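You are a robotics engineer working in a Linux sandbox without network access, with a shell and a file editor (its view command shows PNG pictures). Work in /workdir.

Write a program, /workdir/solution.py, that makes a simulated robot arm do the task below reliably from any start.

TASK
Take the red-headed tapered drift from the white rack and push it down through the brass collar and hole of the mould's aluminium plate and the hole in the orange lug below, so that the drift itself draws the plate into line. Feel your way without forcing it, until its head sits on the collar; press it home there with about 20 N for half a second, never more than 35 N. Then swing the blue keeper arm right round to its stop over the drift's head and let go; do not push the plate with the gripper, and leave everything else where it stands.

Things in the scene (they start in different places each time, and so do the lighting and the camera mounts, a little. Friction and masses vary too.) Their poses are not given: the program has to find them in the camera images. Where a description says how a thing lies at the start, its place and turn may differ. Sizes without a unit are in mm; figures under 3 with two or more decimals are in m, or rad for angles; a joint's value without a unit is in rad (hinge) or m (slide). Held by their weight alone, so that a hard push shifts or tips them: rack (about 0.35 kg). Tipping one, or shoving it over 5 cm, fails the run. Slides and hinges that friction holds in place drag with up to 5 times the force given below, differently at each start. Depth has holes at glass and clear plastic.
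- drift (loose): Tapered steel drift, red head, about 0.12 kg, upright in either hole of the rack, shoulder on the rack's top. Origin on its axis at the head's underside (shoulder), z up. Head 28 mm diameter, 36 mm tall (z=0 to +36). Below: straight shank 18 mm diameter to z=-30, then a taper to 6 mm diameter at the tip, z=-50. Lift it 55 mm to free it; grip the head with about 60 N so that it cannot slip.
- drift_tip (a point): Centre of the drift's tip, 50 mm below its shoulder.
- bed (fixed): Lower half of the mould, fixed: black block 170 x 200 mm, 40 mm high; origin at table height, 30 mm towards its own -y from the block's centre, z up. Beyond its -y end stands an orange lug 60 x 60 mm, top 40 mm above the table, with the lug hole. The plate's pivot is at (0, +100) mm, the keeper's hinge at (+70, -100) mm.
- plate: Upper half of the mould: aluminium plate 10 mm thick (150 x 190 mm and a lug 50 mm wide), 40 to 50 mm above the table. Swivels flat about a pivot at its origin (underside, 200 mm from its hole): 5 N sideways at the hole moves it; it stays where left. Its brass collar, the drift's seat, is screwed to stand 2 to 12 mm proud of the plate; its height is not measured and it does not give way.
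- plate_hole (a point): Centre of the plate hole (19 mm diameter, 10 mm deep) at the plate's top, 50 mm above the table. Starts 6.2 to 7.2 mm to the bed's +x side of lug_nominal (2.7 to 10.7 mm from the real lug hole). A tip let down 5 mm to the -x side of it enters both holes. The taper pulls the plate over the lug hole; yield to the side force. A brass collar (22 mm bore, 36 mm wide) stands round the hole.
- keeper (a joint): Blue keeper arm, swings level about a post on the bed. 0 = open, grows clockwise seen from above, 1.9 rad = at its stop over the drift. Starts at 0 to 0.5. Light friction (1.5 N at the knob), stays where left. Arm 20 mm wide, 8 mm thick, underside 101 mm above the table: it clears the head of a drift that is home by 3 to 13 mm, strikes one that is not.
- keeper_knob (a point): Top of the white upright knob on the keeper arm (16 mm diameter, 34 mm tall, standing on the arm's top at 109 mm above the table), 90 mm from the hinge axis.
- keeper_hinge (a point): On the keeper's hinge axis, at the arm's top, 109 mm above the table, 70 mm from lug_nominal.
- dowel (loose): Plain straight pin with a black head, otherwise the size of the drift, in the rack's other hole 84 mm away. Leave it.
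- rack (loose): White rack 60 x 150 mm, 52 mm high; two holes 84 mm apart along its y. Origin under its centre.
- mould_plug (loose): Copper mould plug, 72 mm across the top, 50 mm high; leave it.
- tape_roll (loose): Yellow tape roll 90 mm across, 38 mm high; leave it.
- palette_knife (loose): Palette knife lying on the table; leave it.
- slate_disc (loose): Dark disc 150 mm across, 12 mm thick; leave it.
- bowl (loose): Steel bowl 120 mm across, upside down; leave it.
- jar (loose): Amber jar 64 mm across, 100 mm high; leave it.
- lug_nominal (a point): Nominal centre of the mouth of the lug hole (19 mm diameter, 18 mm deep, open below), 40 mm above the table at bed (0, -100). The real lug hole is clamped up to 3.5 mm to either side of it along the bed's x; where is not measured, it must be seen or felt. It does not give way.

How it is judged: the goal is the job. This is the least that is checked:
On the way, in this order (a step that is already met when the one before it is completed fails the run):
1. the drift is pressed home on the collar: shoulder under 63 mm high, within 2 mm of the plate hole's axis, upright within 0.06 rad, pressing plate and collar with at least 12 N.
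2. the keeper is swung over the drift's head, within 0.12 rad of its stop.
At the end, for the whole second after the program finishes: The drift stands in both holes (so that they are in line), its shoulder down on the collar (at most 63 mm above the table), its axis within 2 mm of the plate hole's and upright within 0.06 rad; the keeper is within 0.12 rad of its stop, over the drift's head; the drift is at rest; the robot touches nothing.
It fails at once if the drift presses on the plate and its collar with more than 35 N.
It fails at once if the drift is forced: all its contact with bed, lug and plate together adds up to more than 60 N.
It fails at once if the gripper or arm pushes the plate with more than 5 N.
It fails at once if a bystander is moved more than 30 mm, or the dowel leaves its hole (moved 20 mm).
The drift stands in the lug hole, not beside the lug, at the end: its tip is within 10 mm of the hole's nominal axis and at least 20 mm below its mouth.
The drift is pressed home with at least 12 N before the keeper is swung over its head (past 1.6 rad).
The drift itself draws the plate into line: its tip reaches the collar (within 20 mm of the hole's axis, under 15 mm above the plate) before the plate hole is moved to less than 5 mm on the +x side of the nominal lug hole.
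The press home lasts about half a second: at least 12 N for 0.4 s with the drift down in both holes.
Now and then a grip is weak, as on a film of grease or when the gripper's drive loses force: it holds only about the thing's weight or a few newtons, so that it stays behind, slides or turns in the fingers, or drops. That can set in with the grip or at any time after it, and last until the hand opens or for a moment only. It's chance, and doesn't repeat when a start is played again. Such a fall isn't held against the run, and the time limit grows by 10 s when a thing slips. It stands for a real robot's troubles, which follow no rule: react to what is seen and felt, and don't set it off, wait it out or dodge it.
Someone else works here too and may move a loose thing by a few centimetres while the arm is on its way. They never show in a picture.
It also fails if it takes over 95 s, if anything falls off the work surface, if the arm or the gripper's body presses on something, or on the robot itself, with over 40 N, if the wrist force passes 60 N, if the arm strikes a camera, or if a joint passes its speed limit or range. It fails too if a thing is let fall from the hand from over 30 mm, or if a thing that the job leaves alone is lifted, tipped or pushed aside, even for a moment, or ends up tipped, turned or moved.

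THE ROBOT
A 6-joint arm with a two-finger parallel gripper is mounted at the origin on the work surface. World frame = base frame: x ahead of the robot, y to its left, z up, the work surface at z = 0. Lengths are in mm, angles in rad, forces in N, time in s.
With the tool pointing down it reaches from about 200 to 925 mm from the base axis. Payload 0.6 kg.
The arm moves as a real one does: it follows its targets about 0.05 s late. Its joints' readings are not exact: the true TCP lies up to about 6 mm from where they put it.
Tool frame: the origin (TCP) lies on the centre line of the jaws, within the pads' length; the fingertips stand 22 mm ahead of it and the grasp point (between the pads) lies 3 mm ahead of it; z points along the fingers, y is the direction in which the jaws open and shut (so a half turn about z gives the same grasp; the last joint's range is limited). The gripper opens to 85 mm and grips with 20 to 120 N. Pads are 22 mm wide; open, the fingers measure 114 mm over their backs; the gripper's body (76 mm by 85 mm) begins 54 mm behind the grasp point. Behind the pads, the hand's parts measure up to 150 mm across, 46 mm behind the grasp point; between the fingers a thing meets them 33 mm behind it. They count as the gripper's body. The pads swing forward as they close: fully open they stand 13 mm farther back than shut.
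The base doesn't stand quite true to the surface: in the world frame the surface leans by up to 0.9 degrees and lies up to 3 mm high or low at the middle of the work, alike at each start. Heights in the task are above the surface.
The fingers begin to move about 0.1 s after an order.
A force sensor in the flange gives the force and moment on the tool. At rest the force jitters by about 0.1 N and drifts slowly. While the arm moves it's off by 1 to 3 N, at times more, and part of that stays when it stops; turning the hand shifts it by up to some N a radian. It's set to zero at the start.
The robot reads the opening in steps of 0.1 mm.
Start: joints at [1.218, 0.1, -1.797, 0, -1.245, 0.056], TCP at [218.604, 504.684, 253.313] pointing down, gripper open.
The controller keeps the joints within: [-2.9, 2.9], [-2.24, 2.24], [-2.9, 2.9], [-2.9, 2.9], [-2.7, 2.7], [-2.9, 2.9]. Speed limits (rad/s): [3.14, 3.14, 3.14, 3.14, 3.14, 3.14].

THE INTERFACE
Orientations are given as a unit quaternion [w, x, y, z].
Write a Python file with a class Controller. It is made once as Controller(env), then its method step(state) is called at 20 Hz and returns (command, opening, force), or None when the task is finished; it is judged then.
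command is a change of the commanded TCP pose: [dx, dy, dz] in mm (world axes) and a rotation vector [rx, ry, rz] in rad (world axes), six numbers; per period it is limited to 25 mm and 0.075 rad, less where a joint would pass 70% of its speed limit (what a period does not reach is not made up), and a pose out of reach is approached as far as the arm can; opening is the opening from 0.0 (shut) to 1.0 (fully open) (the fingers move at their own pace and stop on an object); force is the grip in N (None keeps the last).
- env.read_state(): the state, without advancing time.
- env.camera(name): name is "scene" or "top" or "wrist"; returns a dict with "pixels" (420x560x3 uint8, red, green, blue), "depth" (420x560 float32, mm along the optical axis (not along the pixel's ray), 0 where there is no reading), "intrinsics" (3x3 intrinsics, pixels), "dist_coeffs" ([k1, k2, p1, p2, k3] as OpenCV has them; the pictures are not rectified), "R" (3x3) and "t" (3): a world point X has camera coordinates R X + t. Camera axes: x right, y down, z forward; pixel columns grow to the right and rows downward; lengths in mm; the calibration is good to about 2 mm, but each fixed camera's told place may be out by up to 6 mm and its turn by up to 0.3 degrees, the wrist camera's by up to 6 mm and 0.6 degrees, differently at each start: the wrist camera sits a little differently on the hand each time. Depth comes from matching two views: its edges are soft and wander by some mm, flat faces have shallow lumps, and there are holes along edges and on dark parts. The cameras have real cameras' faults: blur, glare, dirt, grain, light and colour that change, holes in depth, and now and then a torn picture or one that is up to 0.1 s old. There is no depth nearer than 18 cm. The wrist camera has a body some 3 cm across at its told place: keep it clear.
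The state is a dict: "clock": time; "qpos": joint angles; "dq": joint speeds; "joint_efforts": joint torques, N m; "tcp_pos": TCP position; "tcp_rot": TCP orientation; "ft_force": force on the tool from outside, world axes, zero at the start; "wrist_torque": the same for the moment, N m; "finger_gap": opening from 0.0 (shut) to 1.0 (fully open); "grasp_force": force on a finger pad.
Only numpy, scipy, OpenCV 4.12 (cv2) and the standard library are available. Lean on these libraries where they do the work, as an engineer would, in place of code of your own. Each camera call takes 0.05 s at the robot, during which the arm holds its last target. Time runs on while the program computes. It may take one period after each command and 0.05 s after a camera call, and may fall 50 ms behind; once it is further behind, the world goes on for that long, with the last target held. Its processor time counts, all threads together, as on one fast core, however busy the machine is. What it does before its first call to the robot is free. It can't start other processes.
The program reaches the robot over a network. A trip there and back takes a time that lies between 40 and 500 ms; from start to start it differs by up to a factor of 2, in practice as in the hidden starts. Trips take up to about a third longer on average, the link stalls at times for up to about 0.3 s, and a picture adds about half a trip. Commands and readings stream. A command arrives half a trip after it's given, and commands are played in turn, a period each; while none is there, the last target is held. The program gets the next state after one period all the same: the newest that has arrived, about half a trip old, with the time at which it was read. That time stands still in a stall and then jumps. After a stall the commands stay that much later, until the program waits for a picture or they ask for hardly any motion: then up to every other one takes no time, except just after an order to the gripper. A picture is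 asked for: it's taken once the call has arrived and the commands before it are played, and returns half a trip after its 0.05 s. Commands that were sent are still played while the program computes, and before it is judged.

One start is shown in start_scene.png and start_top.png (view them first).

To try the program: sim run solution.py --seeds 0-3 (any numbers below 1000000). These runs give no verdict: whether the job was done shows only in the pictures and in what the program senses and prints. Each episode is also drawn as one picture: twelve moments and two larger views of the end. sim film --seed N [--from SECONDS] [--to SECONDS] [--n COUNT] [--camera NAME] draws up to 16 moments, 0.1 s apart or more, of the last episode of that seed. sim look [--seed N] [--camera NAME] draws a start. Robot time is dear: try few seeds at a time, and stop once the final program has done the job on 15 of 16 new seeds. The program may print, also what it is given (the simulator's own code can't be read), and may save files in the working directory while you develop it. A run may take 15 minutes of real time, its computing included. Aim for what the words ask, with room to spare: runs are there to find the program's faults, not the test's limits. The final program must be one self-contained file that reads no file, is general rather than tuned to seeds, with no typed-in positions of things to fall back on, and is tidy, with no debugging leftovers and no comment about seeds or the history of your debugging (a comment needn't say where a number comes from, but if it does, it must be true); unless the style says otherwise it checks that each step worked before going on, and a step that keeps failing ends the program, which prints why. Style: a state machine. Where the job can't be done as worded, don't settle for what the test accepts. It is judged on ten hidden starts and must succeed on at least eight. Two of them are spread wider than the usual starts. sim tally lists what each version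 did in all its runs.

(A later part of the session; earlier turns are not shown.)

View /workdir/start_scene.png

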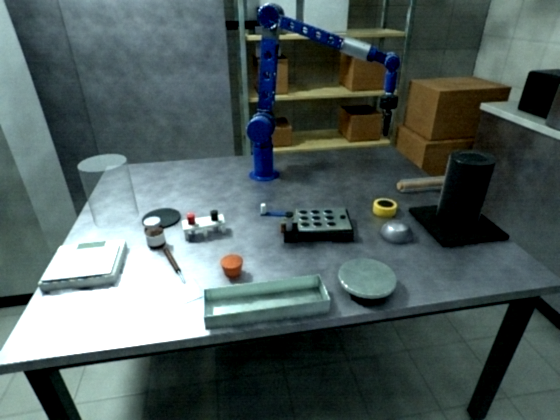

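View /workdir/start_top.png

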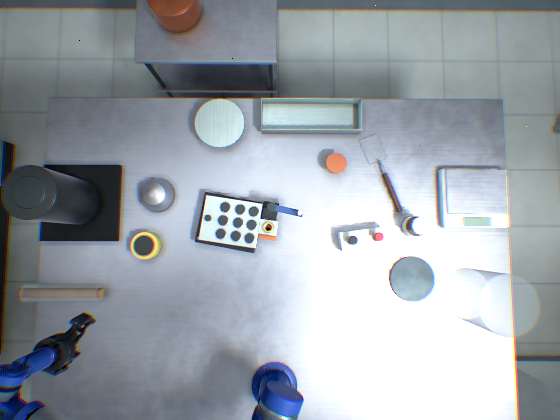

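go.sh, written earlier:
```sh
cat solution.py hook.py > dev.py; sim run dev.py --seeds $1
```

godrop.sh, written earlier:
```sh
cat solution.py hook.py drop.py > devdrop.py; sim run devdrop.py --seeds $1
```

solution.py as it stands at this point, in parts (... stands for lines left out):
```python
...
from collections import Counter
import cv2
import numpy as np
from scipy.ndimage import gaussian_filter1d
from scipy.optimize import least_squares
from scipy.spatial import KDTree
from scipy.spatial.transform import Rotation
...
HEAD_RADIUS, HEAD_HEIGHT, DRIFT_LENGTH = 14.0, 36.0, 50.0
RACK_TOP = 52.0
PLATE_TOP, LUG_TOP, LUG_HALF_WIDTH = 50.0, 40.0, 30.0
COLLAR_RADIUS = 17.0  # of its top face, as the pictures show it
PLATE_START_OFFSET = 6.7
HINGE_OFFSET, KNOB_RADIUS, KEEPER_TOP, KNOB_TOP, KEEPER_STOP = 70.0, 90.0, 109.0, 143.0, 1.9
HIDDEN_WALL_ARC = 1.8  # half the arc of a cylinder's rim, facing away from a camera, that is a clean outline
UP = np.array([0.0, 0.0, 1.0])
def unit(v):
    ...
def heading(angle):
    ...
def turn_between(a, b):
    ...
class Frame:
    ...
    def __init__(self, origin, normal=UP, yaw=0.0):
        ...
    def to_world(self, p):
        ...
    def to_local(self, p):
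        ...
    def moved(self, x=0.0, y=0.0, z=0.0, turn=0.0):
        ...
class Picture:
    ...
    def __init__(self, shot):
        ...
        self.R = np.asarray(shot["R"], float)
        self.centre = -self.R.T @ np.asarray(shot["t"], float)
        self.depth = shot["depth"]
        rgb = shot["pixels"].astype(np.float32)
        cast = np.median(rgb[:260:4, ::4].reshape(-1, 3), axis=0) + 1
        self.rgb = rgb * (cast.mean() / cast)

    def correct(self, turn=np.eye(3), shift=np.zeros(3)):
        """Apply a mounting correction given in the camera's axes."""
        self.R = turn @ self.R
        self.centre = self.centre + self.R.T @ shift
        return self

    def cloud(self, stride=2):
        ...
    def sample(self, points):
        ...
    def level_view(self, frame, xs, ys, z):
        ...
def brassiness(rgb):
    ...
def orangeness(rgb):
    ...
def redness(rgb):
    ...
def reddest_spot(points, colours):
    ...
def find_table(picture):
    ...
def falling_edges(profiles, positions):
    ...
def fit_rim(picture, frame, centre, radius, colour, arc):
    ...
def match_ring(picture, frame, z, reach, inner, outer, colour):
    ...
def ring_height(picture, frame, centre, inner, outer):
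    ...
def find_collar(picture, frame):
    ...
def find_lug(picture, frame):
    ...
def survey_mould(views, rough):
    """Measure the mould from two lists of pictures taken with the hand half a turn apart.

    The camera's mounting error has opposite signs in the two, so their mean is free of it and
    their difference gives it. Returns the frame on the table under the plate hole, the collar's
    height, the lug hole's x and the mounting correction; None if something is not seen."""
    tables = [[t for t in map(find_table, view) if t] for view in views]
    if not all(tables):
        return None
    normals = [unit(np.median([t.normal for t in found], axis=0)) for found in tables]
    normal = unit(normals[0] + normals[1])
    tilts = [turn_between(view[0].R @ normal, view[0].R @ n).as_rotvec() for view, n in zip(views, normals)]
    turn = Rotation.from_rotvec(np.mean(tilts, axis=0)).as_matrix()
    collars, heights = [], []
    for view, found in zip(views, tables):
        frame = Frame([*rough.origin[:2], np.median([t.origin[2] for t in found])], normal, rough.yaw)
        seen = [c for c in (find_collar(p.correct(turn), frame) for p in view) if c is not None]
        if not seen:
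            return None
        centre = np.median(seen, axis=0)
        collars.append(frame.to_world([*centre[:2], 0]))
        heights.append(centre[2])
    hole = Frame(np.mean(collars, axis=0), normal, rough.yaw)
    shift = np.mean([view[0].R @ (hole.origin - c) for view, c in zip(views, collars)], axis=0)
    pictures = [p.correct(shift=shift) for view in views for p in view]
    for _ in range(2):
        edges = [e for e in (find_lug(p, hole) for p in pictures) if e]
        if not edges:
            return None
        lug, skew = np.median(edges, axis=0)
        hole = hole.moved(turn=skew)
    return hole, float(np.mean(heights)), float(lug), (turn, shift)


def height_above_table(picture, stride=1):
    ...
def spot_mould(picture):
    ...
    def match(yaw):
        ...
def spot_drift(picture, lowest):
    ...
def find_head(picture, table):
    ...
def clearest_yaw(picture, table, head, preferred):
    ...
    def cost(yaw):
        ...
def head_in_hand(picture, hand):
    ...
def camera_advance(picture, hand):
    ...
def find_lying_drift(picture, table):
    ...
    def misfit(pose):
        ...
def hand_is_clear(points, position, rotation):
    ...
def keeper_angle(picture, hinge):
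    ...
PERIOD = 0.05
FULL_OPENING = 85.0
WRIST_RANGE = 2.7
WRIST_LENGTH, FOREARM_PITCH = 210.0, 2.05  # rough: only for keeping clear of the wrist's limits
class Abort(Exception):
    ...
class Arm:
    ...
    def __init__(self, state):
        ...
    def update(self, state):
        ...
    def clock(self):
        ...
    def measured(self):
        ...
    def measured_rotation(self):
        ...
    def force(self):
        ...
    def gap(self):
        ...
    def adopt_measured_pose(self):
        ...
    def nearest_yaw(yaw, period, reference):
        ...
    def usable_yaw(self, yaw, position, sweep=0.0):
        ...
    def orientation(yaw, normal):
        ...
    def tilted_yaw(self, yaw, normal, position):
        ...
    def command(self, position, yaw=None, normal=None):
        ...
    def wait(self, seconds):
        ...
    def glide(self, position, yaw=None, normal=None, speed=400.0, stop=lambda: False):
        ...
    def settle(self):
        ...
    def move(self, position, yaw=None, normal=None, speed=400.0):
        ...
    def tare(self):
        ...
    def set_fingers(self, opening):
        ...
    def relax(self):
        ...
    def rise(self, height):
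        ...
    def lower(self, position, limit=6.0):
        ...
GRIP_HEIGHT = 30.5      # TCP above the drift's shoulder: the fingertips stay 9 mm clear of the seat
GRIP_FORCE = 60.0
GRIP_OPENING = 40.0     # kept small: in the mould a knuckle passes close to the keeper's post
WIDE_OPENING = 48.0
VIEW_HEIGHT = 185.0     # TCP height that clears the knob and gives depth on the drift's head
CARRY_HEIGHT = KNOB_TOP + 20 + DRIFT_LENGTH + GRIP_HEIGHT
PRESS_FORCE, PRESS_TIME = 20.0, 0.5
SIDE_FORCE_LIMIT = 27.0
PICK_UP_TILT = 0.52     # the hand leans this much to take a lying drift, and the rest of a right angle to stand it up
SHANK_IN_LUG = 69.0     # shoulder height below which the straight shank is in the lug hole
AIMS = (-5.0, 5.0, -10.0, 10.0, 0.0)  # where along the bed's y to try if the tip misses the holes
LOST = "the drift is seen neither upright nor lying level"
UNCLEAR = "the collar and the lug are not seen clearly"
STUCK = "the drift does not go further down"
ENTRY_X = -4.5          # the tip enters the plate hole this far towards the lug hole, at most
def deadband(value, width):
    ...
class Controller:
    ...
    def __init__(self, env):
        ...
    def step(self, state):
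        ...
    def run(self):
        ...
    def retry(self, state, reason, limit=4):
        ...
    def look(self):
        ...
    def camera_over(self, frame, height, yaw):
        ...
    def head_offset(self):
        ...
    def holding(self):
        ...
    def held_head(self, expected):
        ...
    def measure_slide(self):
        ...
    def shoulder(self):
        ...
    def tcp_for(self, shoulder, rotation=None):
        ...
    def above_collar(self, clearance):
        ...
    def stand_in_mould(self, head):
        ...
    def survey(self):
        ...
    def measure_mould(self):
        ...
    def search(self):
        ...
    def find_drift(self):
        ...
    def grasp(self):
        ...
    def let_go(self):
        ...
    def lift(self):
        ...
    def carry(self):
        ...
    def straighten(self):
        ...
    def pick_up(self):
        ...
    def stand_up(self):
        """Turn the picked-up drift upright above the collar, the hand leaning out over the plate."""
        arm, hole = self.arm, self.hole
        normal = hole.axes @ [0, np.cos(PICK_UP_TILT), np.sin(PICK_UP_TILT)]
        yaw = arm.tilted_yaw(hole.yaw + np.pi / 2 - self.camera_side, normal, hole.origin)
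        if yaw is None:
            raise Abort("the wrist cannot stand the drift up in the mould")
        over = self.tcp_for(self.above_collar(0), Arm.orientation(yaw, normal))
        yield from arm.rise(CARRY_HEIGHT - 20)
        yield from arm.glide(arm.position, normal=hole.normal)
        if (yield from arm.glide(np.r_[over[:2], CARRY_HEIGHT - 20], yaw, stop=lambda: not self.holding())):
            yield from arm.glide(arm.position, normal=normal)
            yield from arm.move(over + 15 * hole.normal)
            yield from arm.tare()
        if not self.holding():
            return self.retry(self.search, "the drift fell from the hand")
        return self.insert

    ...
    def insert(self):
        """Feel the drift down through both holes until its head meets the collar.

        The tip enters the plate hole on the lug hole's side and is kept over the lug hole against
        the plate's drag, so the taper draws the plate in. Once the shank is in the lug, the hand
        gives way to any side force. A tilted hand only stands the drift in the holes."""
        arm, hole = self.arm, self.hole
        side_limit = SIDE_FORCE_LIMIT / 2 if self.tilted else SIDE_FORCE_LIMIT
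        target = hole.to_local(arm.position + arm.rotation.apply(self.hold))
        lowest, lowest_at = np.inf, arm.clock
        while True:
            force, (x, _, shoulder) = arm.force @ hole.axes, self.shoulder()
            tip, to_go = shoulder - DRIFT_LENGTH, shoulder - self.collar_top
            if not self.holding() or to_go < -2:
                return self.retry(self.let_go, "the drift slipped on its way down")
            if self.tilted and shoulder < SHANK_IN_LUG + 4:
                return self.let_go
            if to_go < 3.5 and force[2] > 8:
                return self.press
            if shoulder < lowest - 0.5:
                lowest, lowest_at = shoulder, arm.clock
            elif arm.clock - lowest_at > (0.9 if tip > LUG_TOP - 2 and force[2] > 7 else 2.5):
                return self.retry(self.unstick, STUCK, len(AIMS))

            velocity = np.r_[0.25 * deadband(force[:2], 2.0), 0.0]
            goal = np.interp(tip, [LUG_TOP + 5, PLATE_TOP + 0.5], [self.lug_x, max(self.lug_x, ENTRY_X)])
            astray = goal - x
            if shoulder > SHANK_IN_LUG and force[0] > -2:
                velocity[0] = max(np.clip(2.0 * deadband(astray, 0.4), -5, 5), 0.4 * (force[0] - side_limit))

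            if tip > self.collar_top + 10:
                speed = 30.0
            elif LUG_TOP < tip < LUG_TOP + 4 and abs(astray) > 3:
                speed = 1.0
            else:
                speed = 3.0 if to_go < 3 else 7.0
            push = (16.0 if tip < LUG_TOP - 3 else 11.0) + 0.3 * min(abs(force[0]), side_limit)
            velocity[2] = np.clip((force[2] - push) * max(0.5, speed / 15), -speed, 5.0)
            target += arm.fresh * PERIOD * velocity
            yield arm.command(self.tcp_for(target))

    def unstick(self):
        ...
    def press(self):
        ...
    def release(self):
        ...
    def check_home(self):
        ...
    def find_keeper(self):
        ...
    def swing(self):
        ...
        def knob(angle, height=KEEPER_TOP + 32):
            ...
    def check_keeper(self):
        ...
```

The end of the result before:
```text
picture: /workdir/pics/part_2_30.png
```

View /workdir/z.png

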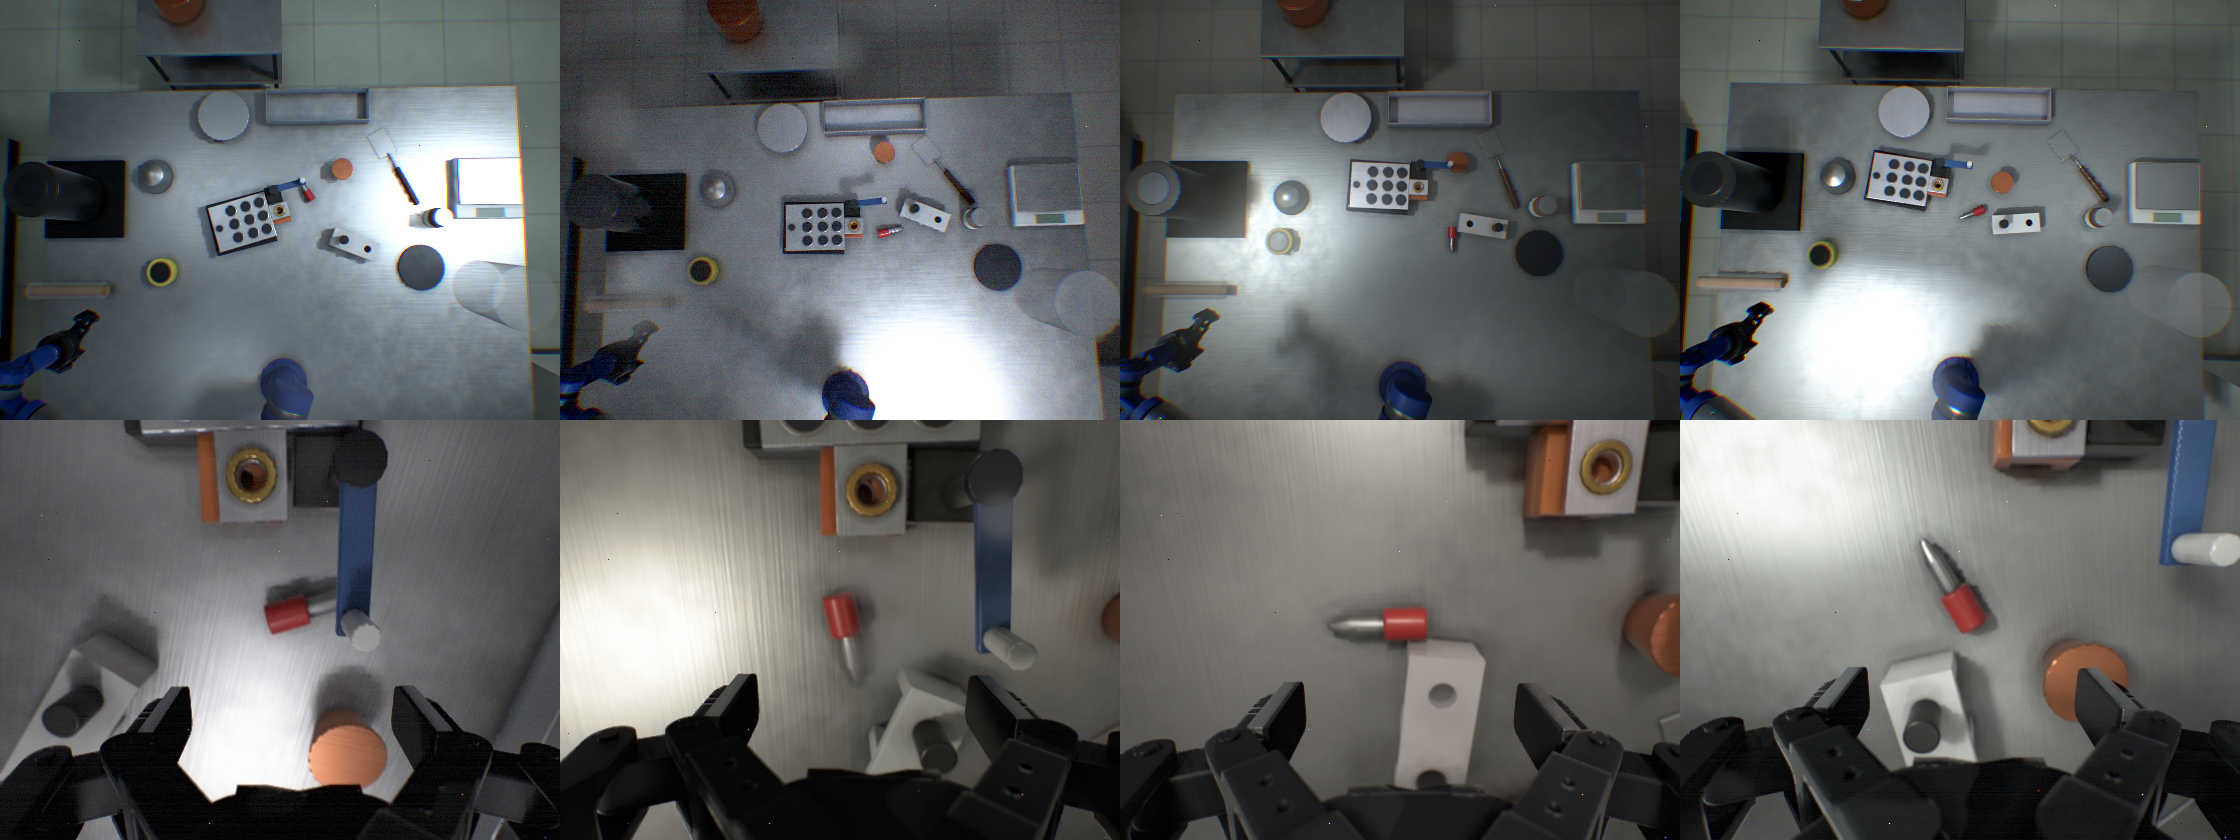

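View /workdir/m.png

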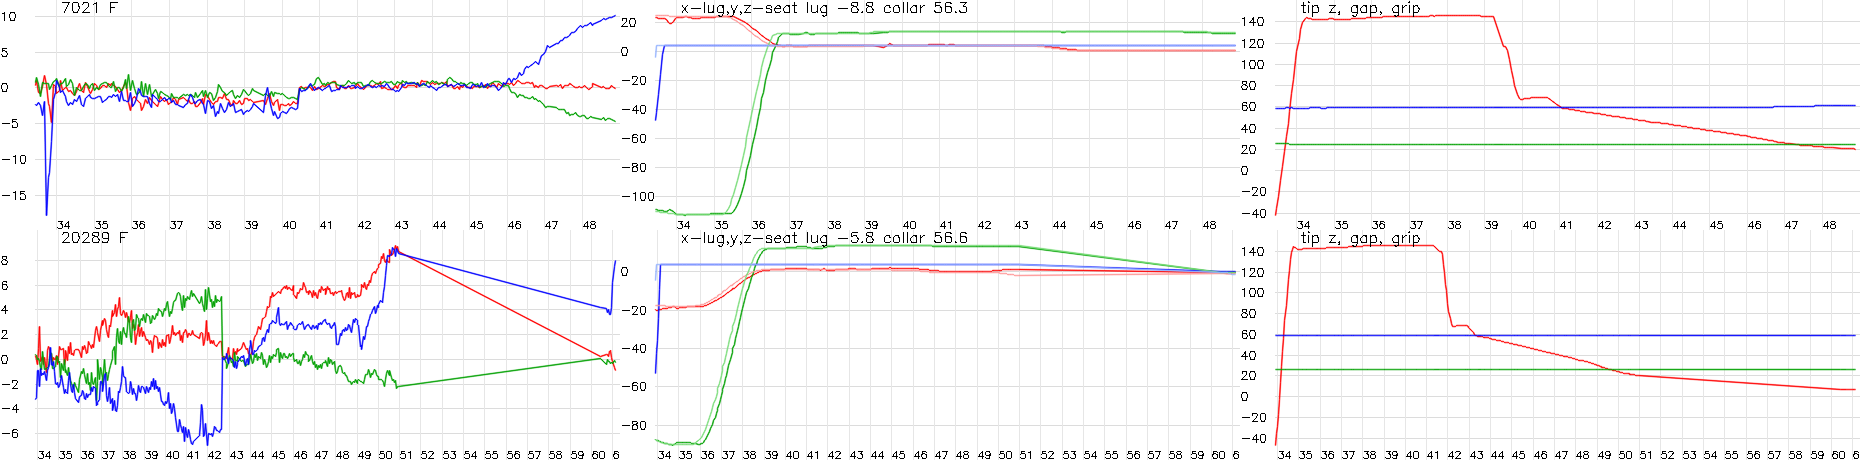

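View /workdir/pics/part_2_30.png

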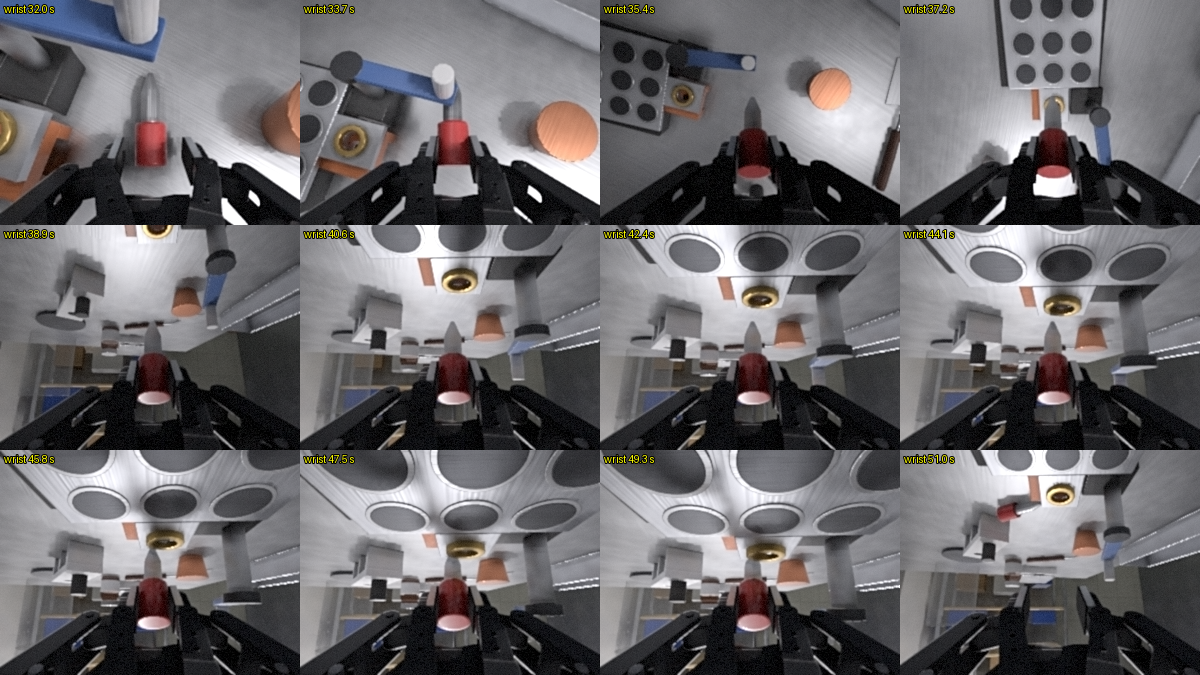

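```bash
cd /workdir; python3 - <<'E'
s=open('solution.py').read()
def rep(a,b):
    global s
    assert a in s,a
    s=s.replace(a,b,1)
rep('''        yield from arm.rise(CARRY_HEIGHT - 20)
        yield from arm.glide(arm.position, normal=hole.normal)''','''        yield from arm.glide(arm.position + 130 * arm.normal, speed=150)
        yield from arm.rise(CARRY_HEIGHT - 20)
        yield from arm.glide(arm.position, normal=hole.normal)''')
rep("lowest, lowest_at = np.inf, arm.clock\n","lowest, lowest_at, drag_felt = np.inf, arm.clock, False\n")
rep('''            if self.tilted and shoulder < SHANK_IN_LUG + 4:
''','''            drag_felt = drag_felt or force[0] > 2.5
            if self.tilted and shoulder < SHANK_IN_LUG + 4:
                if not drag_felt:
                    raise Abort("the picked-up drift has missed the holes")
''')
rep("def correct(self, turn=np.eye(3), shift=np.zeros(3)):","def correct(self, turn, shift=(0.0, 0.0, 0.0)):")
rep("p.correct(shift=shift)","p.correct(np.eye(3), shift)")
rep("PICK_UP_TILT = 0.52     # the hand leans this much to take a lying drift, and the rest of a right angle to stand it up","PICK_UP_TILT = 0.52     # the hand's lean to take a lying drift; a right angle less this stands it up")
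open('solution.py','w').write(s)
E
sed -n '/^def camera_advance/,/def find_drift/p' solution.py; sim run solution.py --seeds 100-107 | grep -v "peaks.*xxxx"
```

```text
def camera_advance(picture, hand):
    """How much nearer the fingertips the camera is than told, from the gap that the open fingers
    seem to have; None unless both their edges are clean."""
    y, x = np.meshgrid(np.arange(37, 50, 0.1), np.arange(-9, 9.5))
    span = 0.0
    for side in (1, -1):
        grey = picture.sample(hand.to_world(np.dstack([x, side * y, np.full_like(x, -9)]))).mean(axis=2)
        edge, strength = falling_edges(grey, y[0])
        if np.mean((np.abs(edge - np.median(edge)) < 0.5) & (strength > 3)) < 0.7:
            return None
        span += np.median(edge)
    advance = 1.5 * (span - 86.4)  # both figures from touching the table with the fingertips
    return advance if abs(advance) < 6 else None


def find_lying_drift(picture, table):
    """Frame on the shoulder of a drift that lies level, x towards its tip; None if there is none."""
    points, colours = picture.cloud(1)
    points = table.to_local(points)
    red = reddest_spot(points, colours)
    if red is None:
        return None
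    middle = np.r_[np.median(red[:, :2], axis=0), np.percentile(red[:, 2], 85) - HEAD_RADIUS]
    points = points[(np.linalg.norm(points - middle, axis=1) < 75) & (points[:, 2] > middle[2])]

    def misfit(pose):
        """Distance of each point from the drift's surface, and its place along the axis."""
        along = (points - pose[:3]) @ heading(pose[3])
        out = np.linalg.norm(points - pose[:3] - np.outer(along, heading(pose[3])), axis=1)
        head = np.maximum(out - HEAD_RADIUS, np.abs(along + HEAD_HEIGHT / 2) - HEAD_HEIGHT / 2)
        shank = np.maximum(out - np.interp(along, [30, DRIFT_LENGTH], [9, 3]),
                           np.abs(along - DRIFT_LENGTH / 2) - DRIFT_LENGTH / 2)
        return np.minimum(head, shank), along

    guesses = [np.r_[middle + HEAD_HEIGHT / 2 * heading(a), a] for a in np.radians(np.arange(0, 360, 6))]
    guess = max(guesses, key=lambda pose: np.sum(np.abs(misfit(pose)[0]) < 2.5))
    points = points[misfit(guess)[0] < 6]
    if len(points) < 200:
        return None
    pose = least_squares(lambda pose: misfit(pose)[0], guess, loss="soft_l1").x
    distance, along = misfit(pose)
    fits = np.abs(distance) < 2
    if fits.mean() < 0.7 or np.sum(fits & (along > 8)) < 80:
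        return None
    return table.moved(*pose)


def hand_is_clear(points, position, rotation):
    """Whether the half-open hand can come straight down to this pose past the given points."""
    boxes = (((-13, -38, -43), (13, 38, 22)),        # fingers
             ((-22, -58, -60), (22, 58, -25)),       # knuckles
             ((-42, -46, -260), (42, 46, -50)),      # body and wrist
             ((40, -26, -145), (90, 20, -98)))       # camera
    columns = np.vstack([points - drop * UP for drop in range(0, 150, 15)])
    local = rotation.inv().apply(columns - position)
    return all(np.sum(((local > low) & (local < high)).all(axis=1)) < 4 for low, high in boxes)


def keeper_angle(picture, hinge):
    """The keeper's joint value, from the points of its arm and knob round the hinge frame."""
    points = hinge.to_local(picture.cloud()[0])
    radius = np.linalg.norm(points[:, :2], axis=1)
    points = points[(points[:, 2] > KEEPER_TOP - 4) & (points[:, 2] < KNOB_TOP + 6) & (radius > 35) & (radius < 102)]
    if len(points) < 60:
        return None
    return float(KEEPER_STOP - np.median(np.arctan2(-points[:, 1], -points[:, 0])))


# ---------------------------------------------------------------- arm

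PERIOD = 0.05
FULL_OPENING = 85.0
WRIST_RANGE = 2.7
WRIST_LENGTH, FOREARM_PITCH = 210.0, 2.05  # rough: only for keeping clear of the wrist's limits


class Abort(Exception):
    """The job cannot go on; the message says why."""


class Arm:
    """Motions of the hand, each a generator of one command per period.

    A pose is a position, a yaw (never wrapped, so the last joint turns the intended way) and the
    normal that the hand points down along."""

    def __init__(self, state):
        self.state, self.fresh = state, True
        self.opening = FULL_OPENING
        self.yaw = state["qpos"][0] - state["qpos"][5]
        self.adopt_measured_pose()
        self.force_zero = np.zeros(3)

    def update(self, state):
        """Take a new reading; it is not fresh while the link stalls."""
        self.fresh, self.state = state["clock"] > self.clock, state

    @property
    def clock(self):
        return self.state["clock"]

    @property
    def measured(self):
        return np.asarray(self.state["tcp_pos"], float)

    @property
    def measured_rotation(self):
        return Rotation.from_quat(np.roll(self.state["tcp_rot"], -1))

    @property
    def force(self):
        return np.asarray(self.state["ft_force"], float) - self.force_zero

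    @property
    def gap(self):
        return self.state["finger_gap"] * FULL_OPENING

    def adopt_measured_pose(self):
        self.position, self.rotation = self.measured, self.measured_rotation
        self.normal = -self.rotation.apply(UP)
        across = (turn_between(UP, self.normal).inv() * self.rotation).apply([1, 0, 0])
        self.yaw = self.nearest_yaw(np.arctan2(across[1], across[0]), 2 * np.pi, self.yaw)

    @staticmethod
    def nearest_yaw(yaw, period, reference):
        return yaw + period * np.round((reference - yaw) / period)

    def usable_yaw(self, yaw, position, sweep=0.0):
        """Of yaw and its half turns, the nearest that keeps the last joint in range over a sweep."""
        bearing = np.arctan2(position[1], position[0])
        central = self.nearest_yaw(yaw, np.pi, bearing - sweep / 2)
        choices = [y for y in (central - np.pi, central + np.pi)
                   if max(abs(y - bearing), abs(y + sweep - bearing)) < WRIST_RANGE]
        return min([central] + choices, key=lambda y: abs(y - self.yaw))

    @staticmethod
    def orientation(yaw, normal):
        return turn_between(UP, normal) * Rotation.from_euler("xz", [np.pi, yaw])

    def tilted_yaw(self, yaw, normal, position):
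        """Of yaw and its full turns, the one that the wrist can hold with this tilt; or None."""
        wrist = position + WRIST_LENGTH * normal
        bearing = np.arctan2(wrist[1], wrist[0])
        forearm = Rotation.from_euler("ZY", [bearing, FOREARM_PITCH])
        _, bend, roll = (forearm.inv() * self.orientation(yaw, normal)).as_euler("ZYZ")
        roll = roll % (2 * np.pi) - np.pi
        yaw = self.nearest_yaw(yaw, 2 * np.pi, bearing - roll)
        return yaw if bend > 0.35 and max(abs(roll), abs(yaw - bearing)) < WRIST_RANGE else None

    def command(self, position, yaw=None, normal=None):
        """The command that takes the target to this pose."""
        self.yaw = self.yaw if yaw is None else yaw
        self.normal = self.normal if normal is None else normal
        rotation = self.orientation(self.yaw, self.normal)
        change = np.r_[position - self.position, (rotation * self.rotation.inv()).as_rotvec()]
        self.position, self.rotation = np.array(position, float), rotation
        return change

    def wait(self, seconds):
        for _ in range(round(seconds / PERIOD)):
            yield np.zeros(6)

    def glide(self, position, yaw=None, normal=None, speed=400.0, stop=lambda: False):
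        """Move the target along a smooth straight path; False if `stop` cut it short."""
        start, start_yaw, start_normal = self.position, self.yaw, self.normal
        yaw = start_yaw if yaw is None else yaw
        normal = start_normal if normal is None else normal
        distance = np.linalg.norm(position - start)
        turn = abs(yaw - start_yaw) + 2 * np.linalg.norm(normal - start_normal)
        seconds = max(1.5 * distance / speed, 1.5 * turn / 1.35, np.sqrt(6 * distance / 1200), 0.15)
        for t in np.linspace(0, 1, int(np.ceil(seconds / PERIOD)) + 1)[1:]:
            if stop():
                return False
            s = t * t * (3 - 2 * t)
            yield self.command(start + s * (position - start), start_yaw + s * (yaw - start_yaw),
                               unit(start_normal + s * (normal - start_normal)))
        return True

    def settle(self):
        """Wait until the arm rests; True if it rests on its target."""
        began, resting = self.clock, 0
        while resting < 2:
            yield np.zeros(6)
            there = np.linalg.norm(self.measured - self.position) < 0.6
            still = np.abs(self.state["dq"]).max() < 0.015
            late = self.clock - began
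            resting = resting + 1 if still and (there or late > 1.0) or late > 2.5 else 0
        return there and (self.measured_rotation * self.rotation.inv()).magnitude() < 0.01

    def move(self, position, yaw=None, normal=None, speed=400.0):
        """Go to a pose in free space, making up whatever the arm fell short by."""
        for _ in range(3):
            yield from self.glide(position, yaw, normal, speed)
            if (yield from self.settle()):
                return
            yaw, normal = self.yaw, self.normal
            self.adopt_measured_pose()
        raise Abort("the arm does not reach its target")

    def tare(self):
        readings = []
        for _ in range(5):
            yield np.zeros(6)
            readings.append(self.state["ft_force"])
        self.force_zero = np.mean(readings, axis=0)

    def set_fingers(self, opening):
        """Order the fingers and wait until they have stopped."""
        self.opening, began, gaps = opening, self.clock, []
        while self.clock - began < 2.5:
            yield np.zeros(6)
            gaps.append((self.clock, self.gap))
            earlier = [gap for time, gap in gaps if time < self.clock - 0.15]
            if abs(self.gap - opening) < 1 or (self.clock - began > 0.7 and earlier and abs(earlier[-1] - self.gap) < 0.2):
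                return

    def relax(self):
        """Take the load off a contact: the arm is springy, so put the target where the hand is."""
        yield from self.glide(self.measured, speed=40)
        yield from self.wait(0.25)

    def rise(self, height):
        if self.position[2] < height:
            yield from self.glide(np.r_[self.position[:2], height])

    def lower(self, position, limit=6.0):
        """Go down to a pose; False if something is felt on the way."""
        yield from self.tare()
        if (yield from self.glide(position, speed=25, stop=lambda: self.force[2] > limit)):
            yield from self.settle()
            if self.force[2] < limit:
                return True
        yield from self.relax()
        return False


# ---------------------------------------------------------------- job

GRIP_HEIGHT = 30.5      # TCP above the drift's shoulder: the fingertips stay 9 mm clear of the seat
GRIP_FORCE = 60.0
GRIP_OPENING = 40.0     # kept small: in the mould a knuckle passes close to the keeper's post
WIDE_OPENING = 48.0
VIEW_HEIGHT = 185.0     # TCP height that clears the knob and gives depth on the drift's head
CARRY_HEIGHT = KNOB_TOP + 20 + DRIFT_LENGTH + GRIP_HEIGHT
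PRESS_FORCE, PRESS_TIME = 20.0, 0.5
SIDE_FORCE_LIMIT = 27.0
PICK_UP_TILT = 0.52     # the hand's lean to take a lying drift; a right angle less this stands it up
SHANK_IN_LUG = 69.0     # shoulder height below which the straight shank is in the lug hole
AIMS = (-5.0, 5.0, -10.0, 10.0, 0.0)  # where along the bed's y to try if the tip misses the holes
LOST = "the drift is seen neither upright nor lying level"
UNCLEAR = "the collar and the lug are not seen clearly"
STUCK = "the drift does not go further down"
ENTRY_X = -4.5          # the tip enters the plate hole this far towards the lug hole, at most


def deadband(value, width):
    return np.sign(value) * np.maximum(np.abs(value) - width, 0)


class Controller:
    """State machine. A state is a generator of arm commands that returns the next state."""

    def __init__(self, env):
        self.env = env
        self.arm = None
        self.machine = self.run()
        self.failures = Counter()
        # Measured once:
        self.mount = np.eye(3), np.zeros(3)         # correction of the wrist camera's told pose
        self.camera_offset = self.parking = None    # the camera's place on the hand; the start pose
        self.hole = self.hinge = None               # frames under the plate hole (as it starts) and the hinge
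        self.collar_top = self.lug_x = None         # in the first of these frames
        # Kept up to date:
        self.drift = self.stand = None              # the loose drift's rough place and its exact frame
        self.in_mould = False
        self.surroundings = None                    # points of what stands round a fallen drift
        self.hold = self.head_seen = None           # the held drift's shoulder in tool axes; its head's last reading
        self.tilted, self.camera_side = False, 0.0  # how a fallen drift was picked up
        self.aim = 0.0                              # the tip's offset along the bed's y
        self.keeper = None

    def step(self, state):
        self.arm = self.arm or Arm(state)
        self.arm.update(state)
        command = next(self.machine, None)
        if command is None:
            return None
        return command, self.arm.opening / FULL_OPENING, GRIP_FORCE

    def run(self):
        state = self.survey
        try:
            while state:
                state = yield from state()
            print(f"Done: the keeper is over the drift, at {self.keeper:.2f} rad.")
        except Abort as reason:
            print(f"Gave up in state '{state.__name__}': {reason}.")

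    def retry(self, state, reason, limit=4):
        """Count a failed check and name the state that deals with it."""
        self.failures[reason] += 1
        if self.failures[reason] > limit:
            raise Abort(reason)
        print(f"{self.arm.clock:.1f} s: {reason}; going to '{state.__name__}'.")
        return state

    # ---- sensing

    def look(self):
        return Picture(self.env.camera("wrist")).correct(*self.mount)

    def camera_over(self, frame, height, yaw):
        """Move so that the wrist camera is above the frame's origin, the TCP at this height."""
        offset = Arm.orientation(yaw, UP).apply(self.camera_offset) * [1, 1, 0]
        yield from self.arm.move(frame.to_world([0, 0, height]) - offset, yaw, frame.normal)

    def head_offset(self):
        """Where the standing head is seen, relative to where it should be; None if it is not there."""
        for _ in range(2):
            offset = fit_rim(self.look(), self.stand, [0, 0, 0], HEAD_RADIUS, redness, HIDDEN_WALL_ARC)
            if offset is not None:
                return offset
        return None

    def holding(self):
        return abs(self.arm.gap - 2 * HEAD_RADIUS) < 5

    def held_head(self, expected):
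        """Height of the held head's top above the TCP: as expected, unless two pictures agree on another."""
        readings = [expected]
        for _ in range(4):
            picture = self.look()
            height = head_in_hand(picture, Frame(self.env.read_state()["tcp_pos"], self.arm.normal, self.arm.yaw))
            if height is not None:
                if any(abs(other - height) < 1.5 for other in readings):
                    return height
                readings.append(height)
        return expected

    def measure_slide(self):
        """How far the drift has slid down in the fingers since it was last seen."""
        slide = self.head_seen - self.held_head(self.head_seen) if self.holding() else 0.0
        if abs(slide) < 2:
            return 0.0
        self.head_seen -= slide
        self.hold = self.hold + [0, 0, slide]
        return slide

    def shoulder(self):
        """Where the held drift's shoulder is, in the frame under the plate hole."""
        return self.hole.to_local(self.arm.measured + self.arm.rotation.apply(self.hold))

    def tcp_for(self, shoulder, rotation=None):
        """The TCP position that puts the held drift's shoulder there."""
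        return self.hole.to_world(shoulder) - (self.arm.rotation if rotation is None else rotation).apply(self.hold)

    def above_collar(self, clearance):
        """The shoulder's place for the tip to stand this much above where it enters the collar."""
        return np.array([max(self.lug_x, ENTRY_X), self.aim, self.collar_top + DRIFT_LENGTH + clearance])

    def stand_in_mould(self, head):
        """Frame on the head of a drift that stands in the mould, with the hand's yaw for it.

        A drift that is not home leans on the lug hole's +x edge, towards the keeper's post;
        the jaws are then turned across the lean so that no finger comes down on the post."""
        play = 0.5 + 0.3 * np.clip(head[2] - HEAD_HEIGHT - SHANK_IN_LUG, 0, 20)
        axis = head - [self.lug_x + play, 0, LUG_TOP]
        if head[0] - self.lug_x < 2.5 and head[2] - HEAD_HEIGHT < SHANK_IN_LUG:
            return self.hole.moved(*head, turn=np.pi / 2)
        return Frame(self.hole.to_world(head), unit(self.hole.axes @ axis), self.hole.yaw)

    # ---- states: finding things

    def survey(self):
        """Find the mould and the drift roughly in the overhead picture."""
        arm = self.arm
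        yield from arm.wait(0.1)
        picture = Picture(self.env.camera("top"))
        self.hole, self.drift = spot_mould(picture), spot_drift(picture, RACK_TOP)
        if self.drift is None:
            self.drift = spot_drift(Picture(self.env.camera("scene")), RACK_TOP)
        if self.hole is None or self.drift is None:
            return self.retry(self.survey, "the mould or the drift is not seen", 6)
        picture = self.look()
        self.camera_offset = arm.rotation.inv().apply(picture.centre - arm.position)
        advance = camera_advance(picture, Frame(arm.position, arm.normal, arm.yaw)) or 0.0
        self.mount = np.eye(3), -advance * picture.R @ arm.normal
        self.parking = arm.position, arm.yaw
        return self.measure_mould

    def measure_mould(self):
        """Look straight down the collar with the hand turned both ways."""
        bearing = np.arctan2(self.hole.origin[1], self.hole.origin[0])
        middle = bearing + np.clip(Arm.nearest_yaw(self.hole.yaw, np.pi, bearing) - bearing, -1.0, 1.0)
        aside = 20 * self.failures[UNCLEAR]  # another viewpoint if glare spoils the first
        views = []
        for yaw in (middle - np.pi / 2, middle + np.pi / 2):
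            spot = Frame(self.hole.origin + aside * heading(yaw))
            yield from self.camera_over(spot, VIEW_HEIGHT - 5, yaw)
            views.append([self.look() for _ in range(3)])
        found = survey_mould(views, self.hole)
        if found is None or not -12.0 < found[2] < -1.5:
            return self.retry(self.measure_mould, UNCLEAR, 2)
        self.hole, self.collar_top, self.lug_x, (turn, shift) = found
        self.mount = turn, self.mount[1] + shift
        self.hinge = self.hole.moved(HINGE_OFFSET - PLATE_START_OFFSET)
        return self.find_drift

    def search(self):
        """Take the arm out of the fixed cameras' way and look for the drift again."""
        arm = self.arm
        arm.opening = GRIP_OPENING
        yield from arm.rise(CARRY_HEIGHT)
        arm.opening = FULL_OPENING
        yield from arm.glide(arm.position, normal=UP)
        yield from arm.move(*self.parking)
        picture = Picture(self.env.camera("top"))
        self.surroundings = height_above_table(picture)[0]
        if self.failures[LOST] % 2:
            picture = Picture(self.env.camera("scene"))
        self.drift = spot_drift(picture, 5)
        if self.drift is None:
            return self.retry(self.search, LOST, 3)
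        return self.find_drift

    def find_drift(self):
seed 100: ran (48.95 s, 0.41 s of it while the program computed)
  peaks (forces smoothed over 0.04 s; joint_speed as a share of its limit): {'wrist_N': 18.8, 'joint_speed': 0.43}
  printed:
    Pressed home with 20 N.
    Drift home: its head is seen [ 0.3 -1.  -0.4] mm from its place over the lug hole.
    Done: the keeper is over the drift, at 1.88 rad.
seed 101: ran (49.33 s, 0.41 s of it while the program computed)
  peaks (forces smoothed over 0.04 s; joint_speed as a share of its limit): {'wrist_N': 18.55, 'joint_speed': 0.43}
  printed:
    Pressed home with 20 N.
    Drift home: its head is seen [-0.9 -1.3 -0.2] mm from its place over the lug hole.
    Done: the keeper is over the drift, at 1.89 rad.
seed 102: ran (51.37 s, 0.38 s of it while the program computed)
  peaks (forces smoothed over 0.04 s; joint_speed as a share of its limit): {'wrist_N': 18.7, 'joint_speed': 0.43}
  printed:
    Pressed home with 19 N.
    Drift home: its head is seen [-0.6 -1.  -0.6] mm from its place over the lug hole.
    Done: the keeper is over the drift, at 1.89 rad.
seed 103: ran (49.96 s, 0.38 s of it while the program computed)
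  peaks (forces smoothed over 0.04 s; joint_speed as a share of its limit): {'wrist_N': 18.85, 'joint_speed': 0.43}
  printed:
    Pressed home with 20 N.
    Drift home: its head is seen [-0.8 -0.7 -0.6] mm from its place over the lug hole.
    Done: the keeper is over the drift, at 1.88 rad.
seed 104: ran (48.33 s, 0.37 s of it while the program computed)
  peaks (forces smoothed over 0.04 s; joint_speed as a share of its limit): {'wrist_N': 17.76, 'joint_speed': 0.43}
  printed:
    Pressed home with 19 N.
    Drift home: its head is seen [-0.7 -1.3 -0.3] mm from its place over the lug hole.
    Done: the keeper is over the drift, at 1.89 rad.
seed 105: ran (48.73 s, 0.35 s of it while the program computed)
  peaks (forces smoothed over 0.04 s; joint_speed as a share of its limit): {'wrist_N': 18.97, 'joint_speed': 0.43}
  printed:
    Pressed home with 19 N.
    Drift home: its head is seen [-0.5 -1.3 -0.3] mm from its place over the lug hole.
    Done: the keeper is over the drift, at 1.89 rad.
seed 106: ran (49.91 s, 0.38 s of it while the program computed)
  peaks (forces smoothed over 0.04 s; joint_speed as a share of its limit): {'wrist_N': 17.04, 'joint_speed': 0.43}
  printed:
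    Pressed home with 18 N.
    Drift home: its head is seen [-0.6 -0.9 -0.4] mm from its place over the lug hole.
    Done: the keeper is over the drift, at 1.88 rad.
seed 107: ran (58.56 s, 0.37 s of it while the program computed)
  peaks (forces smoothed over 0.04 s; joint_speed as a share of its limit): {'wrist_N': 17.64, 'joint_speed': 0.43}
  printed:
    16.8 s: the drift stayed behind; going to 'let_go'.
    Pressed home with 19 N.
    Drift home: its head is seen [-0.7 -1.5 -0.3] mm from its place over the lug hole.
    Done: the keeper is over the drift, at 1.88 rad.
seed 100 drawn, picture: /workdir/pics/film_59_100.png
seed 101 drawn, picture: /workdir/pics/film_59_101.png
seed 102 drawn, picture: /workdir/pics/film_59_102.png
seed 103 drawn, picture: /workdir/pics/film_59_103.png
seed 104 drawn, picture: /workdir/pics/film_59_104.png
seed 105 drawn, picture: /workdir/pics/film_59_105.png
seed 106 drawn, picture: /workdir/pics/film_59_106.png
seed 107 drawn, picture: /workdir/pics/film_59_107.png
8 run
```

```bash
cd /workdir; sim run solution.py --seeds 108-115 | grep -v drawn; python3 - <<'E'
import cv2,glob,numpy as np,re
fs=sorted([f for f in glob.glob('pics/film_*') if 100<=int(re.findall(r'_(\d+)\.png',f)[0])<=115],key=lambda f:f[-7:])
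ims=[]
for f in fs:
    im=cv2.imread(f)[675:]; a=im[20:330,130:470]; b=cv2.resize(im[90:330,760:1100],(439,310)); x=np.hstack([a,b]).copy(); cv2.putText(x,f[-7:-4],(5,20),0,.7,(0,255,0),2); ims.append(cv2.resize(x,None,fx=.68,fy=.68,interpolation=cv2.INTER_AREA))
cv2.imwrite('m.png',np.vstack([np.hstack(ims[i:i+4]) for i in range(0,16,4)]))
E
```

View /workdir/m.png

```text
seed 108: ran (49.48 s, 0.4 s of it while the program computed)
  peaks (forces smoothed over 0.04 s; joint_speed as a share of its limit): {'wrist_N': 18.24, 'joint_speed': 0.43}
  printed:
    Pressed home with 20 N.
    Drift home: its head is seen [-0.4 -0.8 -0.5] mm from its place over the lug hole.
    Done: the keeper is over the drift, at 1.89 rad.
seed 109: ran (48.2 s, 0.38 s of it while the program computed)
  peaks (forces smoothed over 0.04 s; joint_speed as a share of its limit): {'wrist_N': 18.51, 'joint_speed': 0.43}
  printed:
    Pressed home with 19 N.
    Drift home: its head is seen [-0.5 -1.1 -0.1] mm from its place over the lug hole.
    Done: the keeper is over the drift, at 1.90 rad.
seed 110: ran (48.72 s, 0.42 s of it while the program computed)
  peaks (forces smoothed over 0.04 s; joint_speed as a share of its limit): {'wrist_N': 18.8, 'joint_speed': 0.43}
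  printed:
    Pressed home with 19 N.
    Drift home: its head is seen [-0.3 -1.1 -0.4] mm from its place over the lug hole.
    Done: the keeper is over the drift, at 1.88 rad.
seed 111: ran (50.44 s, 0.38 s of it while the program computed)
  peaks (forces smoothed over 0.04 s; joint_speed as a share of its limit): {'wrist_N': 19.11, 'joint_speed': 0.43}
  printed:
    Pressed home with 19 N.
    Drift home: its head is seen [-0.5 -1.5 -0.3] mm from its place over the lug hole.
    Done: the keeper is over the drift, at 1.89 rad.
seed 112: ran (49.98 s, 0.37 s of it while the program computed)
  peaks (forces smoothed over 0.04 s; joint_speed as a share of its limit): {'wrist_N': 19.09, 'joint_speed': 0.43}
  printed:
    Pressed home with 20 N.
    Drift home: its head is seen [-0.3 -1.1 -0.5] mm from its place over the lug hole.
    Done: the keeper is over the drift, at 1.88 rad.
seed 113: ran (49.48 s, 0.37 s of it while the program computed)
  peaks (forces smoothed over 0.04 s; joint_speed as a share of its limit): {'wrist_N': 18.66, 'joint_speed': 0.43}
  printed:
    Pressed home with 19 N.
    Drift home: its head is seen [-0.5 -0.9 -0.5] mm from its place over the lug hole.
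    Done: the keeper is over the drift, at 1.89 rad.
seed 114: ran (51.54 s, 0.39 s of it while the program computed)
  peaks (forces smoothed over 0.04 s; joint_speed as a share of its limit): {'wrist_N': 18.61, 'joint_speed': 0.43}
  printed:
    Pressed home with 18 N.
    Drift home: its head is seen [-0.  -1.3 -0.5] mm from its place over the lug hole.
    Done: the keeper is over the drift, at 1.88 rad.
seed 115: ran (49.83 s, 0.37 s of it while the program computed)
  peaks (forces smoothed over 0.04 s; joint_speed as a share of its limit): {'wrist_N': 20.08, 'joint_speed': 0.43}
  printed:
    Pressed home with 21 N.
    Drift home: its head is seen [-0.7 -1.4 -0. ] mm from its place over the lug hole.
    Done: the keeper is over the drift, at 1.89 rad.
8 run
```

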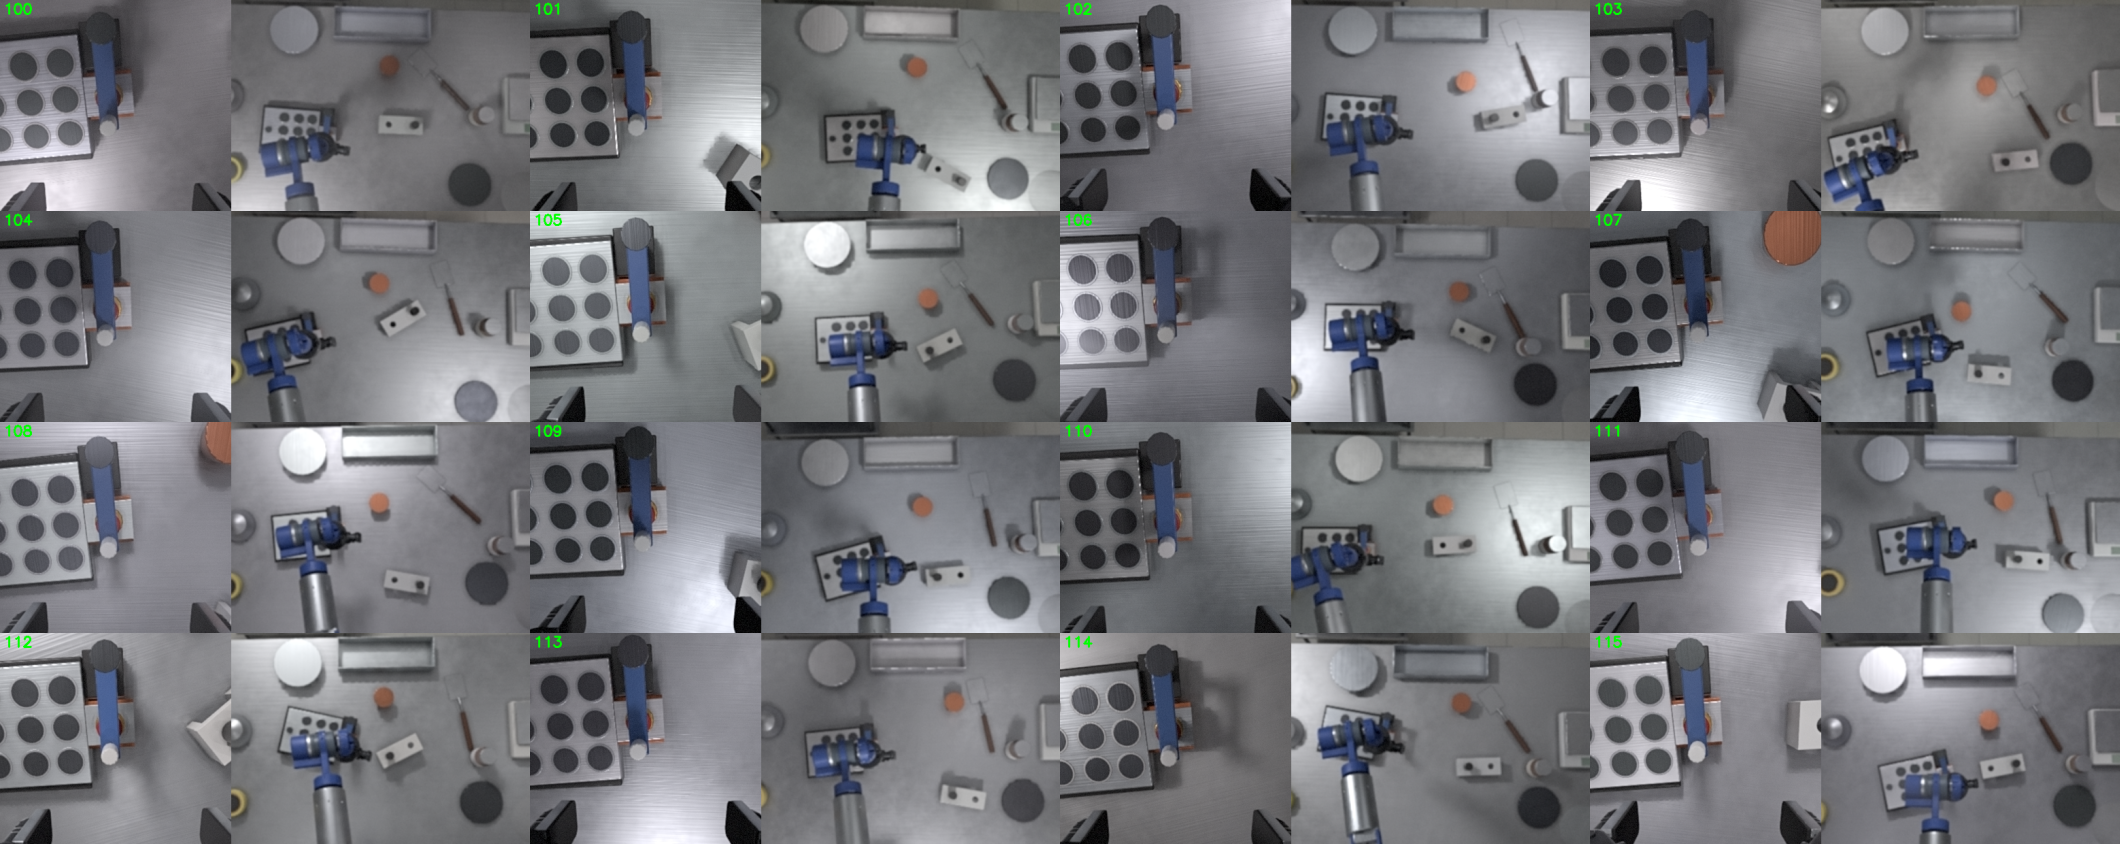

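```bash
cd /workdir; sim tally | tail -30; grep -nE "open\(|pickle|seed|DEBUG" solution.py; wc -l solution.py; mkdir -p dev && mv co.py vis.py probe*.py t?.py v?.py k.py pl.py pk.py sh.py hook.py drop.py dev.py devdrop.py keep1.py go.sh godrop.sh cnt m.png z.png d dev/; ls
```

```text
versions 1-1: 8 runs
version 2, probe1.py: 4 runs, on seeds 0-3; peak wrist force 1 N, highest fall 0 mm, largest shift of a thing to be left alone 0 mm
version 3, probe2.py: 6 runs, on seeds 4-9; peak wrist force 53 N, highest fall 0 mm, largest shift of a thing to be left alone 0 mm
version 4, dev.py: 2 runs, on seeds 7-8; peak wrist force 19 N, highest fall 0 mm, largest shift of a thing to be left alone 0 mm
version 5, dev.py: 8 runs, on seeds 10-17; peak wrist force 26 N, highest fall 2 mm, largest shift of a thing to be left alone 0 mm
version 6, devdrop.py: 4 runs, on seeds 20-23; peak wrist force 19 N, highest fall 139 mm, largest shift of a thing to be left alone 2 mm
version 7, probe3.py: 4 runs, on seeds 10-13; peak wrist force 18 N, highest fall 0 mm, largest shift of a thing to be left alone 0 mm
version 8, devdrop.py: 4 runs, on seeds 23-26; peak wrist force 20 N, highest fall 137 mm, largest shift of a thing to be left alone 1 mm
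version 9, devdrop.py: 3 runs, on seeds 27-29; peak wrist force 44 N, highest fall 23 mm, largest shift of a thing to be left alone 0 mm
version 10, devdrop.py: 3 runs, on seeds 12,27,29; peak wrist force 20 N, highest fall 27 mm, largest shift of a thing to be left alone 0 mm
version 11, dev.py: 1 runs, on seeds 29; peak wrist force 19 N, highest fall 0 mm, largest shift of a thing to be left alone 0 mm
version 12, devdrop.py: 4 runs, on seeds 30-33; peak wrist force 19 N, highest fall 138 mm, largest shift of a thing to be left alone 3 mm
version 13, solution.py as it stands: 16 runs, on seeds 100-115; peak wrist force 20 N, highest fall 0 mm, largest shift of a thing to be left alone 0 mm
1048 solution.py
dev
pics
solution.py
start_scene.png
start_top.png
```

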